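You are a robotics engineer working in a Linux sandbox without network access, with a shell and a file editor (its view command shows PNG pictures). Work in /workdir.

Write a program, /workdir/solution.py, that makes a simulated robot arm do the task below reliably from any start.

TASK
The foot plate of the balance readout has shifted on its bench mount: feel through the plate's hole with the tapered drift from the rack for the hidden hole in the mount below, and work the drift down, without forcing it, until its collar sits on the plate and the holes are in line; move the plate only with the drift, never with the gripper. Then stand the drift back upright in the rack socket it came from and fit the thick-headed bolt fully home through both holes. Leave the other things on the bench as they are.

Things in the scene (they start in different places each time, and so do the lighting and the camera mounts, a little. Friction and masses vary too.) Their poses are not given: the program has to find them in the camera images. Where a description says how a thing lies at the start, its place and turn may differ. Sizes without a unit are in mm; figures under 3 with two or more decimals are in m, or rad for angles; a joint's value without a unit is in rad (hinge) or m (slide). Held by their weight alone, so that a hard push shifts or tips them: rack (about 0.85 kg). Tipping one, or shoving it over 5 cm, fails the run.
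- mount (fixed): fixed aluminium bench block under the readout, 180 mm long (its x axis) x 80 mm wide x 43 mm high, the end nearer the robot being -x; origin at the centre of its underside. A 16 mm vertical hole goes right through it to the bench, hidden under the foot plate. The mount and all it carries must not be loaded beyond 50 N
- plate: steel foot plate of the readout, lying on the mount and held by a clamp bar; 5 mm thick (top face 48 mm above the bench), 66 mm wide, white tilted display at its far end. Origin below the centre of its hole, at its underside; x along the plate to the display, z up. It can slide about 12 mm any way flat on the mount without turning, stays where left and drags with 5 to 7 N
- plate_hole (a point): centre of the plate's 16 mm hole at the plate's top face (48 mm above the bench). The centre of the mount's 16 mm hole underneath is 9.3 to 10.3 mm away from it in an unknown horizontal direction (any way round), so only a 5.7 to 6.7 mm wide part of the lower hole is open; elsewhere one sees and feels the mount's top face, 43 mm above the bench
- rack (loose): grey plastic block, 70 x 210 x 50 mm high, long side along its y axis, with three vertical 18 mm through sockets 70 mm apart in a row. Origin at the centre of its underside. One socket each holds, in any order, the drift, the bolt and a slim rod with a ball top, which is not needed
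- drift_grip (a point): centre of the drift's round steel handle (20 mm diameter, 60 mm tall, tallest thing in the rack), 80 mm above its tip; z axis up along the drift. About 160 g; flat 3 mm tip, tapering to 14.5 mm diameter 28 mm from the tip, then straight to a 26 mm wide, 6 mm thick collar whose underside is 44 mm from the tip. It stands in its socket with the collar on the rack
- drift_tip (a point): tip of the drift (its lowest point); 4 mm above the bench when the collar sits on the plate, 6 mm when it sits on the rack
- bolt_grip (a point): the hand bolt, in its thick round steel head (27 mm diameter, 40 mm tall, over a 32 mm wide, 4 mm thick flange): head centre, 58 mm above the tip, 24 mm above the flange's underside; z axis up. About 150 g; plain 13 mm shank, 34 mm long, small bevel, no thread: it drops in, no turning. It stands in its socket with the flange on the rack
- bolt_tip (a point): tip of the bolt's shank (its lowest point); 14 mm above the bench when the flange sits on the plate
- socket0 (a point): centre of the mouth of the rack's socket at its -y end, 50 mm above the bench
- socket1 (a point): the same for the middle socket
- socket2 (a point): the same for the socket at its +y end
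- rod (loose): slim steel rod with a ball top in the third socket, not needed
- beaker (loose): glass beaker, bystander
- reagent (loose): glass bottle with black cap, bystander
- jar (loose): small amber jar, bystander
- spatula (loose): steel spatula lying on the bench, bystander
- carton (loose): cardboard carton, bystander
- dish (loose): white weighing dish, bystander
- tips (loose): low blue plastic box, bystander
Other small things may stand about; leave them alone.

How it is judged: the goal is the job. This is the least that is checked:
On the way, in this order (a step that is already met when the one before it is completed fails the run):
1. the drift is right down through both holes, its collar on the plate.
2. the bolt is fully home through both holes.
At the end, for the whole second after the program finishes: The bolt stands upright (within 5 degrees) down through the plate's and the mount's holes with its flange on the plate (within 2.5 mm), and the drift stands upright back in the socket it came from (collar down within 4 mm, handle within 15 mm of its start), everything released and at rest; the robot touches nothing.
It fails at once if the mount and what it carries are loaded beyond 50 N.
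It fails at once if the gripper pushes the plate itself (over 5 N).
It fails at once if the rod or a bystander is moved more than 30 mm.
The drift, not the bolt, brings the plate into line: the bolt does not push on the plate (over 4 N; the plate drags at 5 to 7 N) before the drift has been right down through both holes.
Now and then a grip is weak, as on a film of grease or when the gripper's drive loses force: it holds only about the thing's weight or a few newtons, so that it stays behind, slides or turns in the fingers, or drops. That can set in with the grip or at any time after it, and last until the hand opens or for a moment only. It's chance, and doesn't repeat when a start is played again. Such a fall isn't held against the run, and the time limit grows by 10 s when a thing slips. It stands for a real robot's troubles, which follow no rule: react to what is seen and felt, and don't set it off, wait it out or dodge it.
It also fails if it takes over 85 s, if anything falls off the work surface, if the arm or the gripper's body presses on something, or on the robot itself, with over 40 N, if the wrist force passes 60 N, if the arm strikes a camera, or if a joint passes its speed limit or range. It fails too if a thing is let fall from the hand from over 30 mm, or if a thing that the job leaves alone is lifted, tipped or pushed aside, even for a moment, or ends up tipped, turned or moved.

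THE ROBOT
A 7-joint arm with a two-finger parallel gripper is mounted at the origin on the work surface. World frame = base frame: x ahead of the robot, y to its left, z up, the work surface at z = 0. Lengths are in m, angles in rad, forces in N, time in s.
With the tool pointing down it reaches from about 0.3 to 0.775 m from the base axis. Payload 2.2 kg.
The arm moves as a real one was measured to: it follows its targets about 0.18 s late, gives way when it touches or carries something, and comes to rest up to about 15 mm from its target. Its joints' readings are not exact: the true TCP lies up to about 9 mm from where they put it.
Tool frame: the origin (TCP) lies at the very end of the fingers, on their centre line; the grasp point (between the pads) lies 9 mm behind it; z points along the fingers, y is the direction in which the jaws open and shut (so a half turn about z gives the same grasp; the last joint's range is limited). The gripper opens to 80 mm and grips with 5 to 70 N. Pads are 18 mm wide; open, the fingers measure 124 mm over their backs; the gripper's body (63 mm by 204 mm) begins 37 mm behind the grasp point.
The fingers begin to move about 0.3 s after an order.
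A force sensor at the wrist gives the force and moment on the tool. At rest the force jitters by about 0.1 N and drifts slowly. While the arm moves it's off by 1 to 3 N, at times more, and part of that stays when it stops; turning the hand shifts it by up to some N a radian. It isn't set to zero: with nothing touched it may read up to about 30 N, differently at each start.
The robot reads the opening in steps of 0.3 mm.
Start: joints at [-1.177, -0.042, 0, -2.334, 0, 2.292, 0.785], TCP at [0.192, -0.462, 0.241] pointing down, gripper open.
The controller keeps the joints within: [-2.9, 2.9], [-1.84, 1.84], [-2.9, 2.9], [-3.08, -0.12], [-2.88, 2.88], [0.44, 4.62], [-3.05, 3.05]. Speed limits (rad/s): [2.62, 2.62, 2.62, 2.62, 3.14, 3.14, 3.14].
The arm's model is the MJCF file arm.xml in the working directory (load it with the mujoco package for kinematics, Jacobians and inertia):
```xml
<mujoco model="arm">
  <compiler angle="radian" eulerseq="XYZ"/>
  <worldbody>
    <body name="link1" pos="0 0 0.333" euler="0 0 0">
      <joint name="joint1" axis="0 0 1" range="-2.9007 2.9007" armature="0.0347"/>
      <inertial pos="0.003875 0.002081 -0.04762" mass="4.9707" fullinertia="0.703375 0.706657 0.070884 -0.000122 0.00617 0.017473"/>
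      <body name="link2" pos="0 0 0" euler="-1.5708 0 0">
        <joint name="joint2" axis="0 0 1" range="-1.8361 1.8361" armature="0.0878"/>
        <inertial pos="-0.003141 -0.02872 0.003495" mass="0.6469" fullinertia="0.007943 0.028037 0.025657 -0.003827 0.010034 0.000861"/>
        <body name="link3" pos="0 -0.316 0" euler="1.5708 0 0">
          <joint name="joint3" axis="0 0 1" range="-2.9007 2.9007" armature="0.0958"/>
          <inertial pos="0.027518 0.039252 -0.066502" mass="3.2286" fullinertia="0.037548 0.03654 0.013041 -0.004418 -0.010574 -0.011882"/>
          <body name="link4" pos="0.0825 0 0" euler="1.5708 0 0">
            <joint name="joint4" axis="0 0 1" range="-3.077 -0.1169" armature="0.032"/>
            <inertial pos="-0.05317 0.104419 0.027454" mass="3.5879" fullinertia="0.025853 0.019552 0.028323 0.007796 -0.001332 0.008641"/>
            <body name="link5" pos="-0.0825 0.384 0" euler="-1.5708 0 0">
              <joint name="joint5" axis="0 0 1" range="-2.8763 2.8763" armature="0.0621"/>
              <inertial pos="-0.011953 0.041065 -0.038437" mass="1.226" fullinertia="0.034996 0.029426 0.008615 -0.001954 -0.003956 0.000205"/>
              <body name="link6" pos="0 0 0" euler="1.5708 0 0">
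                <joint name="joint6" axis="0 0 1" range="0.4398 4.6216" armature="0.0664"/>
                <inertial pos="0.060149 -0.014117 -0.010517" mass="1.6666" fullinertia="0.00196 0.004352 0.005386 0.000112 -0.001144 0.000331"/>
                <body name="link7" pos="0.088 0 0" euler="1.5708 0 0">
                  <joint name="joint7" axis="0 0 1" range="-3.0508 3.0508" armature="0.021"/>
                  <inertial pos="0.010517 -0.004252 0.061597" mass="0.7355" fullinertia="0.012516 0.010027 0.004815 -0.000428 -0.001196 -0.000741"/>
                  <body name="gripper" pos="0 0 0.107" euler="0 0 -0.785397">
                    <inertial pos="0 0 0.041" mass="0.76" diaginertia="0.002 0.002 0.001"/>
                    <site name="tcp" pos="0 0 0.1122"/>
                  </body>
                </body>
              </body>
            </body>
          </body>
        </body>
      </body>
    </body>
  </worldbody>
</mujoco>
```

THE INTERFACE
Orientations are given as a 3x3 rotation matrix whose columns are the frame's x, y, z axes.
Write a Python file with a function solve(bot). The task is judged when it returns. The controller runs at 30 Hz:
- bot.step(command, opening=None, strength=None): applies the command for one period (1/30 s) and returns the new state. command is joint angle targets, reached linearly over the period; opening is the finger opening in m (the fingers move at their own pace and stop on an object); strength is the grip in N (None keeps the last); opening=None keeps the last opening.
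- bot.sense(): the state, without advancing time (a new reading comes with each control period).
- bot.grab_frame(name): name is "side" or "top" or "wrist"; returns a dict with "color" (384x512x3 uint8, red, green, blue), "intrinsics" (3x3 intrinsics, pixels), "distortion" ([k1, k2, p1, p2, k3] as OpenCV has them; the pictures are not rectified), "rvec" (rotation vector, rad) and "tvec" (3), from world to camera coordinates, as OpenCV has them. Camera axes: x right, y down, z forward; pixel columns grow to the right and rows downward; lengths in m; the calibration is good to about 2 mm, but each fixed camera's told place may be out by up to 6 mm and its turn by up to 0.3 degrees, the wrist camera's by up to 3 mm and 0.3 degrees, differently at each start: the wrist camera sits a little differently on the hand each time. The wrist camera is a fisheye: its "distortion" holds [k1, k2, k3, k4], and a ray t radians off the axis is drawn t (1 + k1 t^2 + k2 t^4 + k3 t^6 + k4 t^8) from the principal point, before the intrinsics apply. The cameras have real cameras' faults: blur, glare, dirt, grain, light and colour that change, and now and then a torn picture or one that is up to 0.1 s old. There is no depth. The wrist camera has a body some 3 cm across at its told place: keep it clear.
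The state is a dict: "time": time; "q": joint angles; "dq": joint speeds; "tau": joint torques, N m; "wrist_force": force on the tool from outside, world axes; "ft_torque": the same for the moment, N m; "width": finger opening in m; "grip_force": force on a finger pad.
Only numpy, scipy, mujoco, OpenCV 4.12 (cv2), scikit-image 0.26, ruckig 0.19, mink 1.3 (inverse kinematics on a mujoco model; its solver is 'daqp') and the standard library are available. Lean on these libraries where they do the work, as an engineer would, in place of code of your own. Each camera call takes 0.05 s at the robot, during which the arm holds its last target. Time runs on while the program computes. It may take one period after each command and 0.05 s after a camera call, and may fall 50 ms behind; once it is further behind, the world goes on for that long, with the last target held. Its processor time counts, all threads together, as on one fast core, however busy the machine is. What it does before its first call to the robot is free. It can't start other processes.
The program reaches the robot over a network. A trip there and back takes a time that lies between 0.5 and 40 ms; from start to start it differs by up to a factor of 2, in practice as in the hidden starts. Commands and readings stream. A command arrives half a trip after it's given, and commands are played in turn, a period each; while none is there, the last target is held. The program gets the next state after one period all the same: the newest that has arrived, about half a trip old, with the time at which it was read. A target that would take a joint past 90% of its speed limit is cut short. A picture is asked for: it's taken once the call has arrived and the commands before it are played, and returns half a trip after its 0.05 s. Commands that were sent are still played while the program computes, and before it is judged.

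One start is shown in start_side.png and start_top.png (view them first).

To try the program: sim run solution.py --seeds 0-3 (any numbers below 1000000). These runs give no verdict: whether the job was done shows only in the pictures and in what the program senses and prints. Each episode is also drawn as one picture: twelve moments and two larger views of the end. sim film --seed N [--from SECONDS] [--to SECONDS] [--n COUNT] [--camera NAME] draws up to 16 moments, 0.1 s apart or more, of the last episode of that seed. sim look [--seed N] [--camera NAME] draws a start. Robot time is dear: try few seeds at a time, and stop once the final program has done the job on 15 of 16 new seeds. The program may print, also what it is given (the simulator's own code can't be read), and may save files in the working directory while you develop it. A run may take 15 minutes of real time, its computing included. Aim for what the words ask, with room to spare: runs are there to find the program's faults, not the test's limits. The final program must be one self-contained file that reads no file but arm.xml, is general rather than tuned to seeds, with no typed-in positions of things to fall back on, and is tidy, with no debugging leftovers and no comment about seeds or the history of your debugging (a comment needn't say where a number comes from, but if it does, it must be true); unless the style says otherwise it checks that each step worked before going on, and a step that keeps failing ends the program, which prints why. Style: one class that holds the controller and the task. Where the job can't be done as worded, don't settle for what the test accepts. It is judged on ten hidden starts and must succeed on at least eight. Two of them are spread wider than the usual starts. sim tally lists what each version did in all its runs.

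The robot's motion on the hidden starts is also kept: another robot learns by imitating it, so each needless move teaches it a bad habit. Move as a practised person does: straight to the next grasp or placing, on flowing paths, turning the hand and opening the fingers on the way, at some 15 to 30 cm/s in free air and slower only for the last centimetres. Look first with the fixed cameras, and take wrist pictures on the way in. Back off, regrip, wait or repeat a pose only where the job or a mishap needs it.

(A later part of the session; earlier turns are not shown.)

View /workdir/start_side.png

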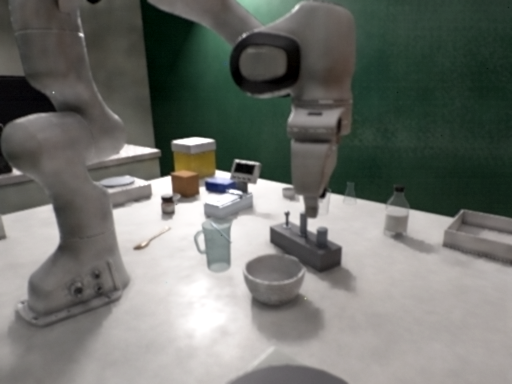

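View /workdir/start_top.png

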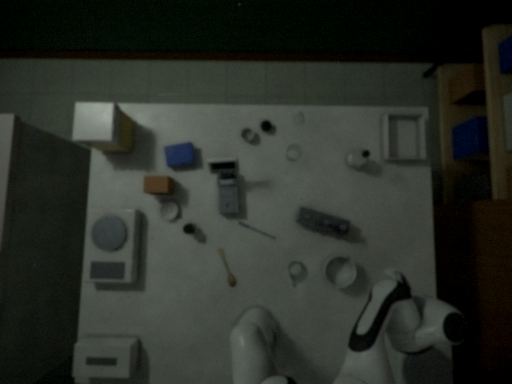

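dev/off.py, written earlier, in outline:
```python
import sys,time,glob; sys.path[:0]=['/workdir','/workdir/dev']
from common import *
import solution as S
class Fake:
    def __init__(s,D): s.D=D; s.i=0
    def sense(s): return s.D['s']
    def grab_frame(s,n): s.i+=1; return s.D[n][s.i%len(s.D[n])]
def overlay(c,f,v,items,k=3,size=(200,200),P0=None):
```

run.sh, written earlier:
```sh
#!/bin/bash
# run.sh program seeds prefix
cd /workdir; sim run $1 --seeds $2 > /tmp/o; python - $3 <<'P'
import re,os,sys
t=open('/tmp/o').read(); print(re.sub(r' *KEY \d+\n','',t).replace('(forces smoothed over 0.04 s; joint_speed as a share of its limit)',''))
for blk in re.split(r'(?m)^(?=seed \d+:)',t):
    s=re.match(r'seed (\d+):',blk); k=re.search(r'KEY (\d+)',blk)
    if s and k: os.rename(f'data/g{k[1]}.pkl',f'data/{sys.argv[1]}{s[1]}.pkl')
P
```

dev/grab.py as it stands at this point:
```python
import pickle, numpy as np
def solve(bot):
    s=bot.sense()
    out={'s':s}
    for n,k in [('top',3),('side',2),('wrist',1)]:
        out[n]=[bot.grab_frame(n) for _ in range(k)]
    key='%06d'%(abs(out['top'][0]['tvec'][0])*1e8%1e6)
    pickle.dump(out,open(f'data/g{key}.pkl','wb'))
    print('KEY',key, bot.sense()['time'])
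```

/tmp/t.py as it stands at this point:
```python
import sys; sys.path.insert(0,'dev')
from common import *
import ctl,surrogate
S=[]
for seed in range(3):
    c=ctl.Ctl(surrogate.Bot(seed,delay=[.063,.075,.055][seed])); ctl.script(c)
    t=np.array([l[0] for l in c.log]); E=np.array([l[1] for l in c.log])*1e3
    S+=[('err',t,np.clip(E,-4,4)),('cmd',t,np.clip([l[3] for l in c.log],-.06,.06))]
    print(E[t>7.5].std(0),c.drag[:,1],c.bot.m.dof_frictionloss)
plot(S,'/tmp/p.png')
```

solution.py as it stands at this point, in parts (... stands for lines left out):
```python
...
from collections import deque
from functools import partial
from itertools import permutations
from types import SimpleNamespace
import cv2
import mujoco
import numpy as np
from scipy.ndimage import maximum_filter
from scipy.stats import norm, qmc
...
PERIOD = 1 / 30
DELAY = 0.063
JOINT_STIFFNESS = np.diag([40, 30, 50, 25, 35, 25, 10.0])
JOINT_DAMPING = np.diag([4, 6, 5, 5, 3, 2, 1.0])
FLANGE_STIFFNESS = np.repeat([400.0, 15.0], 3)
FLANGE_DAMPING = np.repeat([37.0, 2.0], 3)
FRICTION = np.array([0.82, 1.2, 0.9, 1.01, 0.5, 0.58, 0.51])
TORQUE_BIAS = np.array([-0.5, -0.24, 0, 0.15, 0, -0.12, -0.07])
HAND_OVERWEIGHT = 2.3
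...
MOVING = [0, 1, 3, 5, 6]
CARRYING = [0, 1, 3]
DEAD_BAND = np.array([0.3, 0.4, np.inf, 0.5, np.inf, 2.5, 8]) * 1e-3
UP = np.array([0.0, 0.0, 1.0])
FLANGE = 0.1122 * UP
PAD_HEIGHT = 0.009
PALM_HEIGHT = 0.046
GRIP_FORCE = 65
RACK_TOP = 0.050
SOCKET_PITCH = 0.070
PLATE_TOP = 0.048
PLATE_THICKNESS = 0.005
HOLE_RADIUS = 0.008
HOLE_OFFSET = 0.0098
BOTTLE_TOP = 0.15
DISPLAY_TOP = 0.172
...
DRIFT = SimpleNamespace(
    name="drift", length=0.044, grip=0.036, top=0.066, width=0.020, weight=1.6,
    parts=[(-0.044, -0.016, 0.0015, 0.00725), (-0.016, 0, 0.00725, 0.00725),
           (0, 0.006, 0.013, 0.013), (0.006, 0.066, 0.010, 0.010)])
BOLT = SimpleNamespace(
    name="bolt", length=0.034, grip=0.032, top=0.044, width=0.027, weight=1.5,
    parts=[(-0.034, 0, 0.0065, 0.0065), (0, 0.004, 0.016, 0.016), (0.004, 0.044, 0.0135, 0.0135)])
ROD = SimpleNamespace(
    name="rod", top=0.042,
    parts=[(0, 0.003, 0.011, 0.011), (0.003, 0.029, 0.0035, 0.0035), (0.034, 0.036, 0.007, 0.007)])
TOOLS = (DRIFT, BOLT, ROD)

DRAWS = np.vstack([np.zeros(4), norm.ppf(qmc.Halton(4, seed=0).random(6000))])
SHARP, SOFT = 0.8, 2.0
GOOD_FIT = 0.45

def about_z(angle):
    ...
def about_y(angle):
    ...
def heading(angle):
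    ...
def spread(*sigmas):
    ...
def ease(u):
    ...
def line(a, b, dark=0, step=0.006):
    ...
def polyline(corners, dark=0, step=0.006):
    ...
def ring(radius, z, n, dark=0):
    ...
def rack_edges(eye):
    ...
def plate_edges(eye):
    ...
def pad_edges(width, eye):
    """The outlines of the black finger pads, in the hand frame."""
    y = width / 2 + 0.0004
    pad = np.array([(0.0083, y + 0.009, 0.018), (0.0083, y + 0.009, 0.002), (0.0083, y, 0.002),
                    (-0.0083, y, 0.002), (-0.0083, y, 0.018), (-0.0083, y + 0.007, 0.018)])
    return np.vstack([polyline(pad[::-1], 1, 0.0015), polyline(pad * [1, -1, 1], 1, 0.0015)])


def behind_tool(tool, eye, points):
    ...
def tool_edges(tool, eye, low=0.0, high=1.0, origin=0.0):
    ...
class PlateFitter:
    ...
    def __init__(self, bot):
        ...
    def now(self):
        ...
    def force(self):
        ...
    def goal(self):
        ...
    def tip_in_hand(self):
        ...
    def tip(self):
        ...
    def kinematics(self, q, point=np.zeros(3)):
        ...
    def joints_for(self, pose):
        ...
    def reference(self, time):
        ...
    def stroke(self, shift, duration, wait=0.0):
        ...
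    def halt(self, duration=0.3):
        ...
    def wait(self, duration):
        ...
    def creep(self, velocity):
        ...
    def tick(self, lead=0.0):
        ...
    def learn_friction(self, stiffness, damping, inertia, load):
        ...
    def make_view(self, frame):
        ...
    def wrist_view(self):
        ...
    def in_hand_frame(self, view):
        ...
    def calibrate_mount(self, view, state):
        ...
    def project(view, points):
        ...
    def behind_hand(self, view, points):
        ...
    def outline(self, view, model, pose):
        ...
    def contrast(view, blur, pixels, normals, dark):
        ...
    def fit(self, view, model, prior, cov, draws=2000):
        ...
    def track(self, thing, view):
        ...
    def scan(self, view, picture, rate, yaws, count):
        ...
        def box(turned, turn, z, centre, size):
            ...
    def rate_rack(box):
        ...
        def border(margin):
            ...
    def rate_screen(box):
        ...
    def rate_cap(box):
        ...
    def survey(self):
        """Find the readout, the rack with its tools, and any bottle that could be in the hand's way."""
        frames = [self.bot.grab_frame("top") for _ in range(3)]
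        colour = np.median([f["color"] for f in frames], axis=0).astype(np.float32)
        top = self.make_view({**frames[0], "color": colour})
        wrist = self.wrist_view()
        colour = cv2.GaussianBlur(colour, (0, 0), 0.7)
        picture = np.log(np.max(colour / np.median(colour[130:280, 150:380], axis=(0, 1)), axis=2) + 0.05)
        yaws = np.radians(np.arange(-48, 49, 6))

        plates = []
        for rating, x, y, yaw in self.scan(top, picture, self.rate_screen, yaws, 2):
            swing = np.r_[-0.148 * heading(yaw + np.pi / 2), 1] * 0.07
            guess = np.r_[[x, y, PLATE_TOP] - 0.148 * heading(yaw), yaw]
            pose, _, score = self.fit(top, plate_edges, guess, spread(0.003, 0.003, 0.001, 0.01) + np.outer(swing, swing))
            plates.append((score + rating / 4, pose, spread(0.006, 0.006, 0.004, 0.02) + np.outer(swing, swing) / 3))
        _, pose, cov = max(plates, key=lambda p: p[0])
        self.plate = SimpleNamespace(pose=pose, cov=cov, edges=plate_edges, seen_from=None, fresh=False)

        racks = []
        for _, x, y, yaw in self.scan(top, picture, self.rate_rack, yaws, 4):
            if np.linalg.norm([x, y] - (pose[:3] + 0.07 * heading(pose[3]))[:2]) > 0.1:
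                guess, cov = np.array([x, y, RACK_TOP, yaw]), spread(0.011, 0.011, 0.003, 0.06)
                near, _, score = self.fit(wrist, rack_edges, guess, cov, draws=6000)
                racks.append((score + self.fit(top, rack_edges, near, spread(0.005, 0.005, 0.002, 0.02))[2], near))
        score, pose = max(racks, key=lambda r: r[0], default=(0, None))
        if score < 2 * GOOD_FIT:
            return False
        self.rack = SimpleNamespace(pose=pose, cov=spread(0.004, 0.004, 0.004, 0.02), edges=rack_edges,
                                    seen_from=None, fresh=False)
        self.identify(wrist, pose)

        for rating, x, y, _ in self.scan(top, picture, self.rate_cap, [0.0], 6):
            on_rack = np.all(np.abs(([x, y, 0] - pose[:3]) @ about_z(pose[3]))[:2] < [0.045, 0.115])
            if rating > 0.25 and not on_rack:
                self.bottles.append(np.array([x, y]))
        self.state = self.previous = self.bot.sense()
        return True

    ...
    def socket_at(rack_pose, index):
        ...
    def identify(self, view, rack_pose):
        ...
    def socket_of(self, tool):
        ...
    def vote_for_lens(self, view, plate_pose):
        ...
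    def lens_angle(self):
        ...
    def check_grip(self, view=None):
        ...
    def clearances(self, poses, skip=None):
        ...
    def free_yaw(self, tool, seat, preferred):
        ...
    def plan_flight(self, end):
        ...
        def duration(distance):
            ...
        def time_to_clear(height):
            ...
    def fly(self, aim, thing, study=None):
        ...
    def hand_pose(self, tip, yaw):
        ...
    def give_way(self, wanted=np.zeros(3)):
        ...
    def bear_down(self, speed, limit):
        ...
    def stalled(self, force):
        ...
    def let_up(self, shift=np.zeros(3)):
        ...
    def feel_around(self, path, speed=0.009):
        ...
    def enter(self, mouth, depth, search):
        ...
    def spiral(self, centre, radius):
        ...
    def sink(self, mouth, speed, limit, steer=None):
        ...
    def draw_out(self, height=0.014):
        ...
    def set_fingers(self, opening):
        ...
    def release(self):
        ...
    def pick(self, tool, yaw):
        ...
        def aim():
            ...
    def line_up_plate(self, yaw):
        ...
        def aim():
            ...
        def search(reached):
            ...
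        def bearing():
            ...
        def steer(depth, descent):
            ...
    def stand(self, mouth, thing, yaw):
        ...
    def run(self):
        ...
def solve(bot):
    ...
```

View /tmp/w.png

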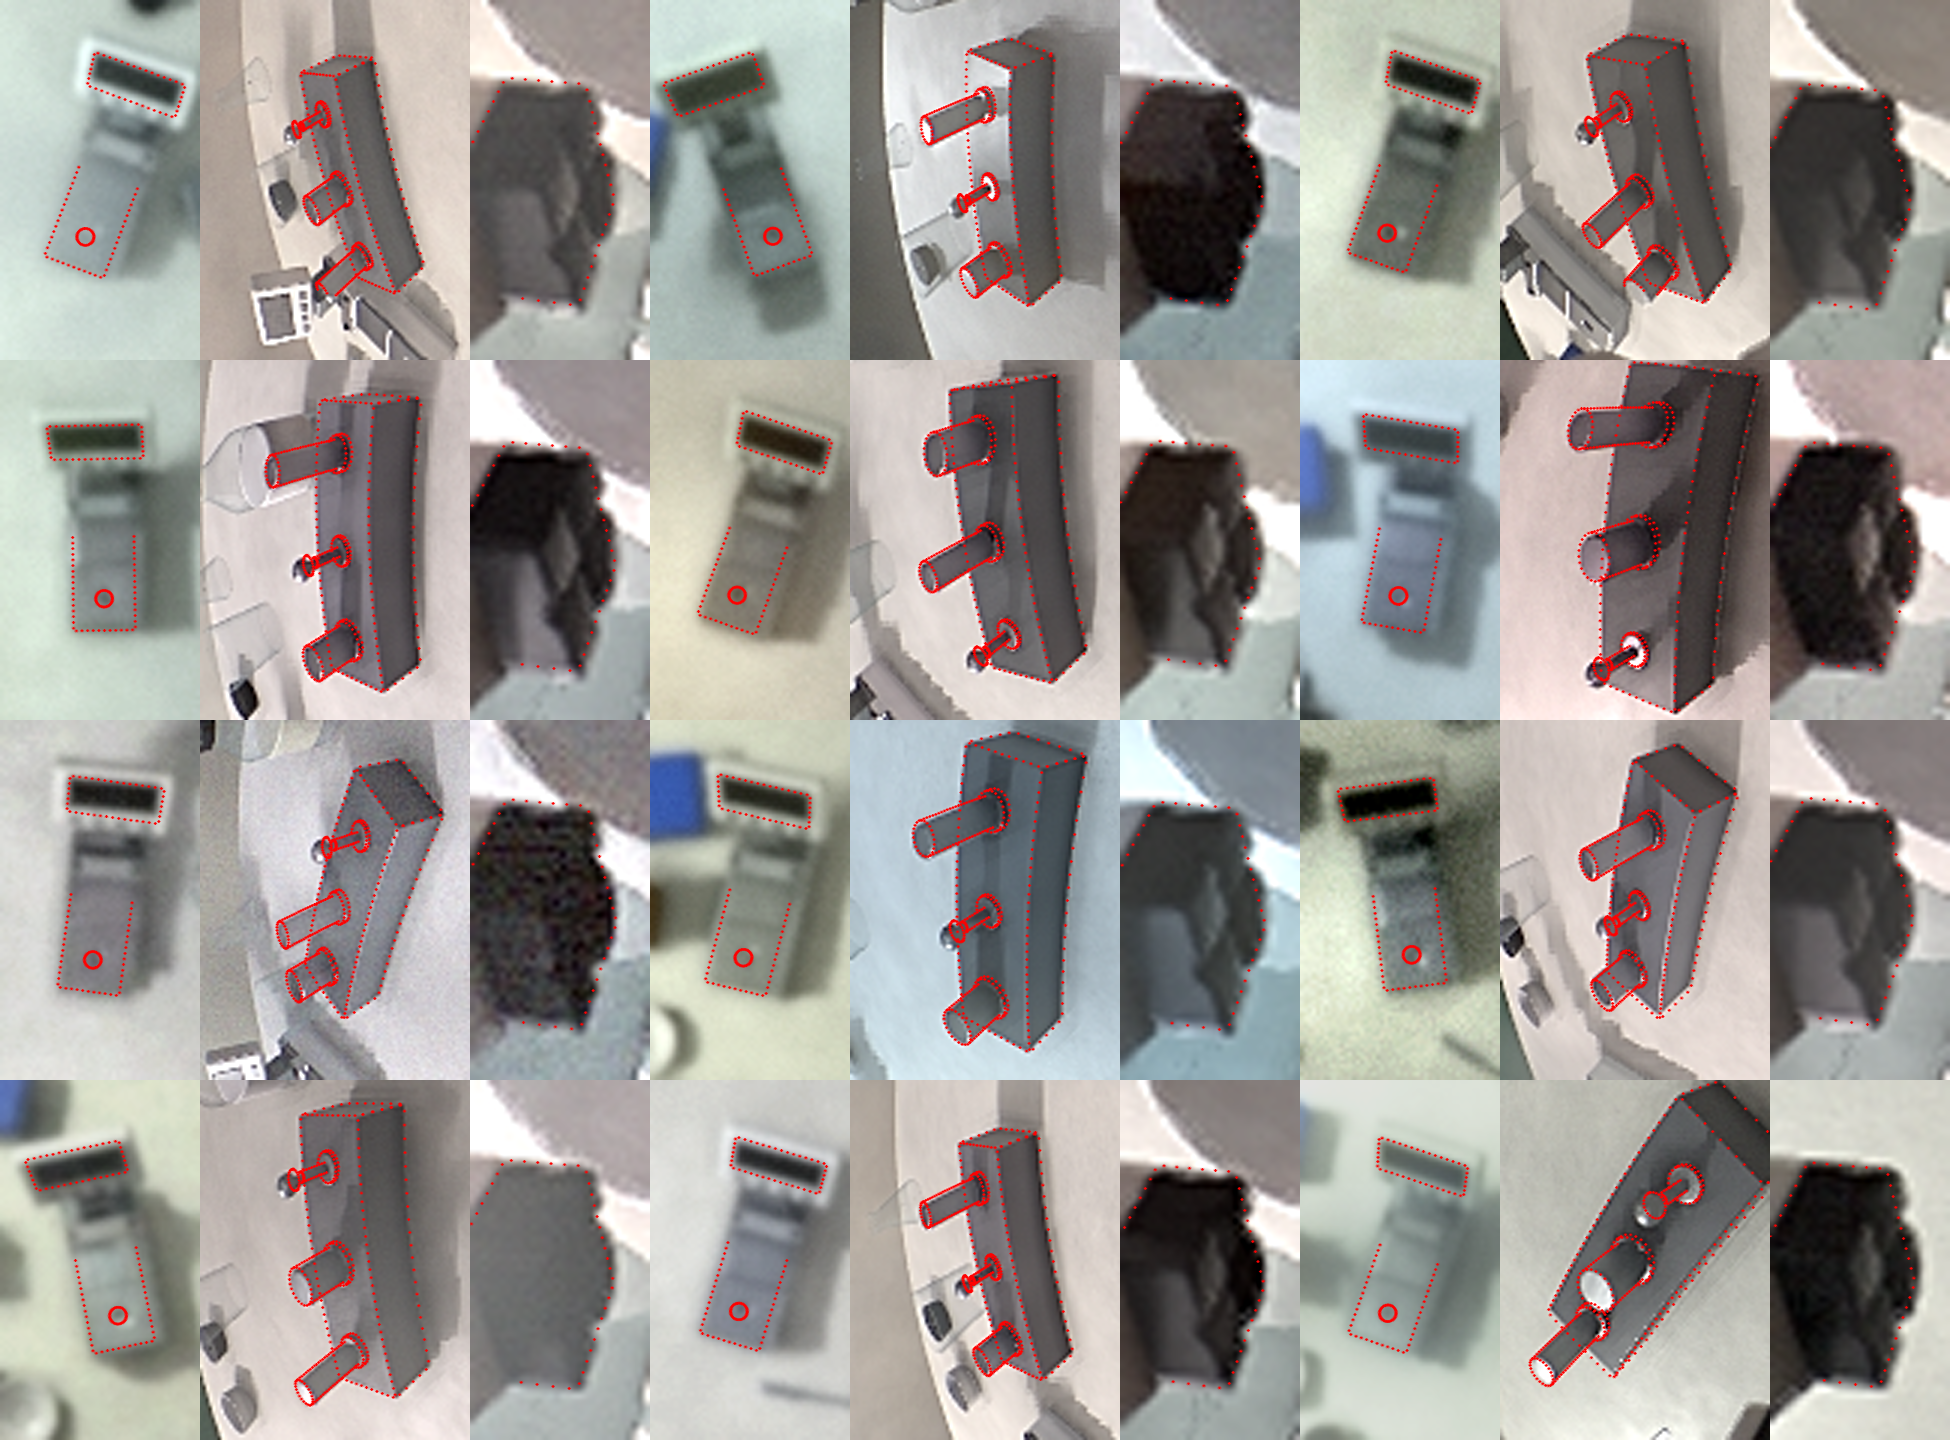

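```bash
cd /workdir; python - <<'E'
s=open('solution.py').read()
s=s.replace('''    y = width / 2 + 0.0004
    pad = np.array([(0.0083, y + 0.009, 0.018), (0.0083, y + 0.009, 0.002), (0.0083, y, 0.002),
                    (-0.0083, y, 0.002), (-0.0083, y, 0.018), (-0.0083, y + 0.007, 0.018)])''','''    y = width / 2 - 0.0004
    pad = np.array([(0.0072, y + 0.009, 0.0186), (0.0072, y + 0.009, 0.003), (0.0072, y, 0.003),
                    (-0.009, y, 0.003), (-0.009, y, 0.0186), (-0.009, y + 0.007, 0.0186)])''')
s=s.replace('top=0.042','top=0.052').replace('(0.003, 0.029, 0.0035, 0.0035), (0.034, 0.036, 0.007, 0.007)','(0.003, 0.036, 0.0035, 0.0035), (0.043, 0.045, 0.008, 0.008)')
s=s.replace('''            if rating > 0.25 and not on_rack:''','''            on_plate = np.all(np.abs(([x, y, 0] - plate[:3]) @ about_z(plate[3]) - [0.07, 0, 0])[:2] < [0.13, 0.06])
            if rating > 0.25 and not (on_rack or on_plate):''')
s=s.replace('''        _, pose, cov = max(plates, key=lambda p: p[0])
        self.plate = SimpleNamespace(pose=pose,''','''        _, plate, cov = max(plates, key=lambda p: p[0])
        self.plate = SimpleNamespace(pose=plate,''').replace("(pose[:3] + 0.07 * heading(pose[3]))","(plate[:3] + 0.07 * heading(plate[3]))")
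open('solution.py','w').write(s)
E
cat > dev/wrap.py <<'E'

import pickle, copy, traceback
class Tap:
    def __init__(s,bot): s.b=bot; s.frames=[]; s.cmd=None
    def sense(s): return s.b.sense()
    def step(s,c,*a): s.cmd=c; return s.b.step(c,*a)
    def grab_frame(s,n):
        st=s.b.sense(); f=s.b.grab_frame(n); s.frames.append((n,st,f)); return f
class Dev(PlateFitter):
    log=[]; ev=[]; fits=[]
    def tick(s,lead=0.):
        ref=s.reference(s.now); st=s.state; p=s.kinematics(st['q'])[0]; F=s.force; tip=s.tip; pt=s.tip_in_hand
        super().tick(lead)
        s.log.append(dict(t=st['time'],ref=ref,p=p,tip=tip,rtip=ref[:3]+about_z(ref[3])@pt,F=F,w=st['width'],g=st['grip_force'],cmd=s.bot.cmd,q=st['q'],dq=st['dq'],M=st['ft_torque'],press=s.press.copy(),raw=st['wrist_force']))
    def track(s,thing,view):
        r=super().track(thing,view); s.fits.append(dict(k='rack' if thing is s.rack else 'plate',t=s.now,i=len(s.bot.frames)-1,seen=r,pose=thing.pose.copy(),cov=thing.cov.copy(),score=s.sc[-1],held=copy.deepcopy(s.held),lens=s.lens_votes.copy())); return r
    sc=[]
    def fit(s,*a,**k):
        r=super().fit(*a,**k); s.sc.append(r[2]); return r
    def check_grip(s,view=None):
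        n=len(s.sc); r=super().check_grip(view)
        if view is not None: s.fits.append(dict(k='grip',t=s.now,i=len(s.bot.frames)-1,held=copy.deepcopy(s.held),score=s.sc[n:],ok=r))
        return r
def _wrap(n):
    def f(s,*a,**k):
        t=s.now; r=getattr(PlateFitter,n)(s,*a,**k); s.ev.append((n,t,s.now,r if isinstance(r,(bool,np.bool_)) else None,s.tip,s.plate.pose.copy() if s.plate else None,s.lens_angle)); return r
    setattr(Dev,n,f)
for _n in TRACED:
    if hasattr(PlateFitter,_n): _wrap(_n)
def solve(bot):
    tap=Tap(bot); c=Dev(tap)
    try: c.run(); print('DONE')
    except RuntimeError as e: print('STOPPED',e)
    except BaseException: print(traceback.format_exc()[-900:])
    finally:
        for n in ('top','side','wrist'):
            try: tap.grab_frame(n)
            except BaseException: pass
        key='%06d'%(abs(tap.frames[0][2]['tvec'][0])*1e8%1e6); print('KEY',key)
        print(' '.join('%s%s@%.1f'%(e[0],'' if e[3] in(None,True) else '!FAIL',e[2]) for e in c.ev))
        pickle.dump(dict(frames=tap.frames,log=c.log,ev=c.ev,fits=c.fits,mount=c.mount,bottles=c.bottles,like=c.likeness,votes=c.lens_votes),open(f'data/g{key}.pkl','wb'))
E
cat > dev/go.sh <<'E'
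#!/bin/bash
cd /workdir; (sed '/^def solve/,$d' solution.py; echo "TRACED='survey fly pick feel_around enter sink release reseat recover pick_fallen'.split()"; cat dev/wrap.py $2) > dev/logged.py; dev/run.sh dev/logged.py $1 r | grep -v -e '^  printed:' -e 'drawn, picture'
E
chmod +x dev/go.sh
cat > dev/show.py <<'E'
from off import *
s=sys.argv[1]; D=pickle.load(open(f'/workdir/data/r{s}.pkl','rb')); L=D['log']
t=np.array([l['t'] for l in L]); k=np.ones(len(t),bool) if len(sys.argv)<3 else (t>float(sys.argv[2]))&(t<float(sys.argv[3]))
A=lambda n:np.array([l[n] for l in L])[k]; t=t[k]; tip=A('tip')
e=[e for e in D['ev'] if e[2]<=t[-1] and e[0]=='fly']; o=e[-1][4] if e else tip[0]
plot([('tip z, ref',t,np.c_[tip[:,2],A('rtip')[:,2]]*1e3),('tip xy rel',t,np.clip(np.c_[(tip-o)[:,:2],(A('rtip')-o)[:,:2]]*1e3,-15,15)),('ref-tip',t,np.clip((A('rtip')-tip)*1e3,-10,10)),('F',t,np.clip(A('F') if len(sys.argv)>2 else A('raw')-A('raw')[0],-30,30)),('speed',t,np.linalg.norm(np.gradient(A('p'),t,axis=0),axis=1)),('w mm,g',t,np.c_[A('w')*1e3,A('g')])],'/tmp/p.png',H=200)
c=S.PlateFitter(Fake({'s':D['frames'][0][1]})); c.mount=D['mount']; ims=[]
print('mount',c.mount.error)
for f in D['fits']:
    if not t[0]<=f['t']<=t[-1]+.2: continue
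    if f['k']=='grip': print('   %.2f grip'%f['t'],f['held'].pose*1e3,np.round(f['score'],2),f['ok'])
    else: print('%.2f'%f['t'],f['k'],None if f['seen'] is None else f['seen']*1e3,f['pose']*1e3,np.sqrt(np.diag(f['cov']))[:3]*1e3,'%.2f'%f['score'],f['lens'].argmax()*5)
    _,st,fr=D['frames'][f['i']]; c.bot=Fake({'s':st,'wrist':[fr]}); c.state=st; c.held=f['held']; v=c.wrist_view()
    if f['k']=='grip':
        T=c.held.tool; im=overlay(c,fr,c.in_hand_frame(v),[(S.partial(S.tool_edges,T,low=-1,high=T.grip-c.held.pose[2]-.002,origin=T.grip),c.held.pose)],3,(80,110),[0,0,-.03])
    elif f['k']=='plate': im=overlay(c,fr,v,[(S.plate_edges,f['pose'])],3,(80,110),f['pose'][:3])
    else: continue
    cv2.putText(im,'%.1f'%f['t'],(2,14),0,.5,(255,255,0)); ims.append(im)
if ims: sheet(ims[:40],8)
for e in D['ev']: print(e[0],'%.2f %.2f'%e[1:3],e[3],e[4]*1e3,e[5]*1e3,round(np.degrees(e[6])))
E
python dev/off.py | cut -c1-12,80-; dev/go.sh 3; python dev/show.py 3
```

View /tmp/p.png

View /tmp/w.png

```text
0 True 0.76  [-0.9867 -1.0337  0.5234] 0.25 [[0.8, -0.03], [0.66, -0.44]]
1 True 0.78 .0476  2.056   0.0649] 0.32 [[0.68, -0.4], [0.39, 0.28], [0.78, -0.02]]
2 True 0.79  [-1.6239 -0.2734 -0.3096] 0.15 [[0.65, -0.42], [0.38, 0.24]]
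3 True 0.74 .5809 -0.1601  0.7274] 0.35 [[0.8, -0.03], [0.66, -0.37], [0.45, 0.32]]
4 True 0.87  [ 0.941  -0.1281 -2.4011] 0.4 [[0.7, -0.43], [0.2, -0.52]]
5 True 0.7 [[ 2.1749 -0.4667 -1.6938] 0.31 [[0.72, -0.41], [0.79, -0.03], [0.41, 0.28], [0.77, 0.06]]
6 True 0.95  [ 0.1942 -0.9326  1.2171] 0.21 [[0.73, -0.42], [0.4, 0.3], [0.52, 0.33]]
7 True 0.71  [0.4624 0.8307 0.2045] 0.34 [[0.68, -0.43], [0.79, -0.03], [0.21, -0.54], [0.39, 0.28]]
8 True 0.79 .1254  1.2176  0.1079] 0.2 [[0.8, -0.03], [0.67, -0.44], [0.41, 0.27]]
9 True 0.76 .0416 -1.3172  0.092 ] 0.44 [[0.8, -0.02], [0.66, -0.4], [0.42, 0.31], [0.35, 0.21]]
10 True 0.82] [-1.4957  1.8231 -1.7581] 0.21 [[0.8, -0.02], [0.67, -0.41], [0.41, 0.27], [0.48, 0.16]]
11 True 0.71] [-1.8786 -0.4983 -0.7731] 0.3 [[0.71, -0.41], [0.79, -0.03]]
[-0.0002  0.
seed 3: ran (27.86 s, 0.31 s of it while the program computed)
  peaks : {'wrist_N': 14.49, 'joint_speed': 0.46}
    DONE
    survey@0.5 fly@3.0 pick@3.6 fly@7.0 enter@8.4 sink@11.3 fly@15.0 enter@16.2 sink@17.4 release@17.9 fly@19.6 pick@20.2 fly@22.7 enter@23.9 sink@25.0 release@25.5
1 run

mount [ 0.0006 -0.0002  0.0007]
2.07 rack [ 554.431  -342.4446   54.9378  131.5734] [ 555.1164 -341.5352   54.7988  139.6013] [1.4389 2.0639 2.2062] 0.47 0
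2.35 rack [ 555.1135 -341.0938   54.0554  126.8964] [ 555.4935 -340.9555   53.3854  131.4857] [0.9909 0.7477 1.5889] 0.69 0
2.67 rack [ 555.7957 -340.4522   53.2862  126.4934] [ 555.7487 -340.4732   53.6703  126.9112] [0.4085 0.6449 1.4478] 0.62 0
2.98 rack [ 555.944  -339.9568   54.0222  127.447 ] [ 555.9099 -339.9874   53.6906  127.2203] [0.3307 0.6485 1.1515] 0.65 0
   4.20 grip [ 0.2984  0.0666  9.254  -5.58  ] [0.7 0.7] True
   4.75 grip [ 0.3393  0.0219  9.2834 -4.4467] [0.6 0.6] True
   5.31 grip [ 0.4036  0.0159  9.3299 -5.6782] [0.48 0.49] True
   5.86 grip [ 0.4466 -0.0068  9.3504 -4.5537] [0.73 0.73] True
   6.14 grip [ 0.529  -0.0101  9.3577 -3.3805] [0.74 0.75] True
6.14 plate [565.337   93.4635  50.3738  48.3169] [565.3574  95.1173  50.353   47.4057] [0.4904 5.0339 1.1648] 0.68 0
   6.42 grip [ 0.5928 -0.0235  9.3587 -2.2505] [0.72 0.73] True
6.42 plate [564.7206  93.9242  49.8765  49.8967] [564.7711  93.8001  49.9334  49.7373] [0.414  3.0416 0.5905] 0.71 200
   6.71 grip [ 0.6762 -0.0353  9.3702 -1.2048] [0.69 0.69] True
6.71 plate [564.6521  94.7336  50.3597  47.567 ] [564.7489  94.8006  49.9297  48.1671] [0.4319 0.5161 0.5969] 0.73 210
   7.03 grip [ 0.71   -0.0415  9.3438 -1.6865] [0.64 0.65] True
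7.03 plate [564.6348  95.4441  52.2668  46.7189] [564.2472  95.3282  50.1879  47.2675] [0.3741 0.3553 0.6056] 0.73 210
   11.31 grip [ 0.651  -0.0774 11.4792 74.9531] [0.46 0.56] False
   12.36 grip [ 0.9594 -0.1142 11.241  -6.5296] [0.48 0.66] True
   12.92 grip [ 1.1092 -0.0967 11.3352 -5.5349] [0.72 0.75] True
   13.47 grip [ 1.2513 -0.0963 11.3074 -3.3597] [0.72 0.73] True
   13.92 grip [ 1.3484 -0.1211 11.4073 -4.3301] [0.6  0.61] True
13.92 rack [ 555.6401 -339.9288   54.5466  128.6506] [ 555.6359 -339.8114   54.4647  128.2603] [0.4538 3.2817 1.0382] 0.60 210
   14.23 grip [ 1.385  -0.1394 11.4261 -4.1898] [0.6 0.6] True
14.23 rack [ 555.6813 -340.5487   54.5639  128.0733] [ 555.6788 -340.0123   54.5465  127.9606] [0.3804 3.1742 0.7752] 0.64 210
   14.55 grip [ 1.4329 -0.1303 11.4495 -3.6061] [0.68 0.68] True
14.55 rack [ 555.7473 -341.0416   54.375   126.2873] [ 555.7666 -340.5212   54.5602  126.946 ] [0.3999 2.1894 0.7243] 0.68 210
   14.87 grip [ 1.4586 -0.1228 11.4583 -3.5157] [0.6  0.61] True
14.87 rack [ 555.7972 -340.1267   53.2671  125.3112] [ 555.706  -340.0285   54.577   126.0573] [0.3724 0.6191 0.7295] 0.66 210
   17.45 grip [  1.6105   0.0935   8.8369 109.9763] [0.43 0.61] False
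18.27 rack [ 555.8486 -338.9614   53.7486  129.0941] [ 555.7867 -338.9538   54.4868  127.6703] [0.337  0.5066 0.7942] 0.67 210
18.56 rack [ 555.6972 -338.9533   53.7511  128.6388] [ 555.6892 -338.8812   54.4463  128.1807] [0.3265 0.486  0.8123] 0.65 210
18.88 rack [ 555.8375 -339.2254   54.5662  127.0905] [ 555.8252 -338.9756   54.5337  127.6225] [0.3369 0.9004 0.5833] 0.66 210
19.19 rack [ 555.4756 -339.2517   54.9838  129.9225] [ 555.3107 -338.5826   54.702   128.1275] [0.4685 1.3613 0.605 ] 0.66 210
19.51 rack [ 554.8909 -336.611    54.1435  129.615 ] [ 554.9022 -336.6756   54.5531  128.4048] [0.3673 0.405  0.6539] 0.57 210
   20.79 grip [-0.442  -0.27    9.0722  2.9228] [0.66 0.64] True
   21.34 grip [-0.4892 -0.2647  9.0518  4.2688] [0.71 0.7 ] True
   21.77 grip [-0.5278 -0.2704  9.012   5.5851] [0.73 0.72] True
21.77 plate [557.1828  90.6247  51.4602  46.4843] [556.8283  84.6632  51.5327  47.797 ] [0.5681 3.0552 0.9651] 0.65 210
   22.08 grip [-0.5617 -0.2798  8.9878  6.3386] [0.73 0.74] True
22.08 plate [557.443   88.5982  52.3553  46.6708] [557.1149  85.3106  52.2201  47.5337] [0.4808 3.11   0.57  ] 0.69 210
   22.40 grip [-0.5937 -0.2498  8.9573  6.8572] [0.64 0.64] True
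22.40 plate [556.9136  90.2179  52.3363  47.2048] [556.9325  90.1087  52.3447  47.1851] [0.3948 0.8252 0.6339] 0.75 210
   22.68 grip [-0.618  -0.261   8.932   6.3629] [0.65 0.64] True
22.68 plate [556.2771  90.7501  52.3286  46.2864] [556.3795  90.6891  52.2909  46.5908] [0.3341 0.4004 0.602 ] 0.73 210
   25.00 grip [-0.5787 -0.2393  8.9397  6.3715] [0.5  0.56] True
survey 0.00 0.52 True [ 191.316  -460.5352  240.153 ] [555.0857  97.6879  47.9559  41.25  ] 0
fly 0.52 2.98 True [ 564.5526 -410.1932   80.9661] [555.0857  97.6879  47.9559  41.25  ] 0
pick 0.52 3.65 None [ 564.3341 -409.1574    9.6909] [555.0857  97.6879  47.9559  41.25  ] 0
fly 3.65 7.03 True [561.4211  92.7804  60.6664] [564.2472  95.3282  50.1879  47.2675] 210
enter 7.03 8.39 True [560.2682  93.223   42.1604] [564.2472  95.3282  50.1879  47.2675] 210
sink 8.39 11.31 True [548.3176  84.0101   8.0758] [564.2472  95.3282  50.1879  47.2675] 210
fly 11.81 14.97 True [ 565.7626 -410.5735   67.2681] [548.929   84.4445  52.0758  47.2675] 210
enter 14.97 16.20 True [ 564.7135 -409.6933   47.3593] [548.929   84.4445  52.0758  47.2675] 210
sink 16.20 17.45 True [ 560.4506 -416.2275    9.2919] [548.929   84.4445  52.0758  47.2675] 210
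release 17.45 17.95 None [ 564.7576 -410.8981   80.763 ] [548.929   84.4445  52.0758  47.2675] 210
fly 17.95 19.57 True [ 545.8961 -269.1019   82.4893] [548.929   84.4445  52.0758  47.2675] 210
pick 17.95 20.24 None [ 546.069  -267.0192   20.5537] [548.929   84.4445  52.0758  47.2675] 210
fly 20.24 22.68 True [557.6157  87.1173  64.4281] [556.3795  90.6891  52.2909  46.5908] 210
enter 22.68 23.92 True [556.1587  90.6407  45.1396] [556.3795  90.6891  52.2909  46.5908] 210
sink 23.92 25.00 True [555.9309  90.2774  18.3254] [556.3795  90.6891  52.2909  46.5908] 210
release 25.00 25.50 None [557.6277  91.1583  75.9342] [556.3795  90.6891  52.2909  46.5908] 210
```

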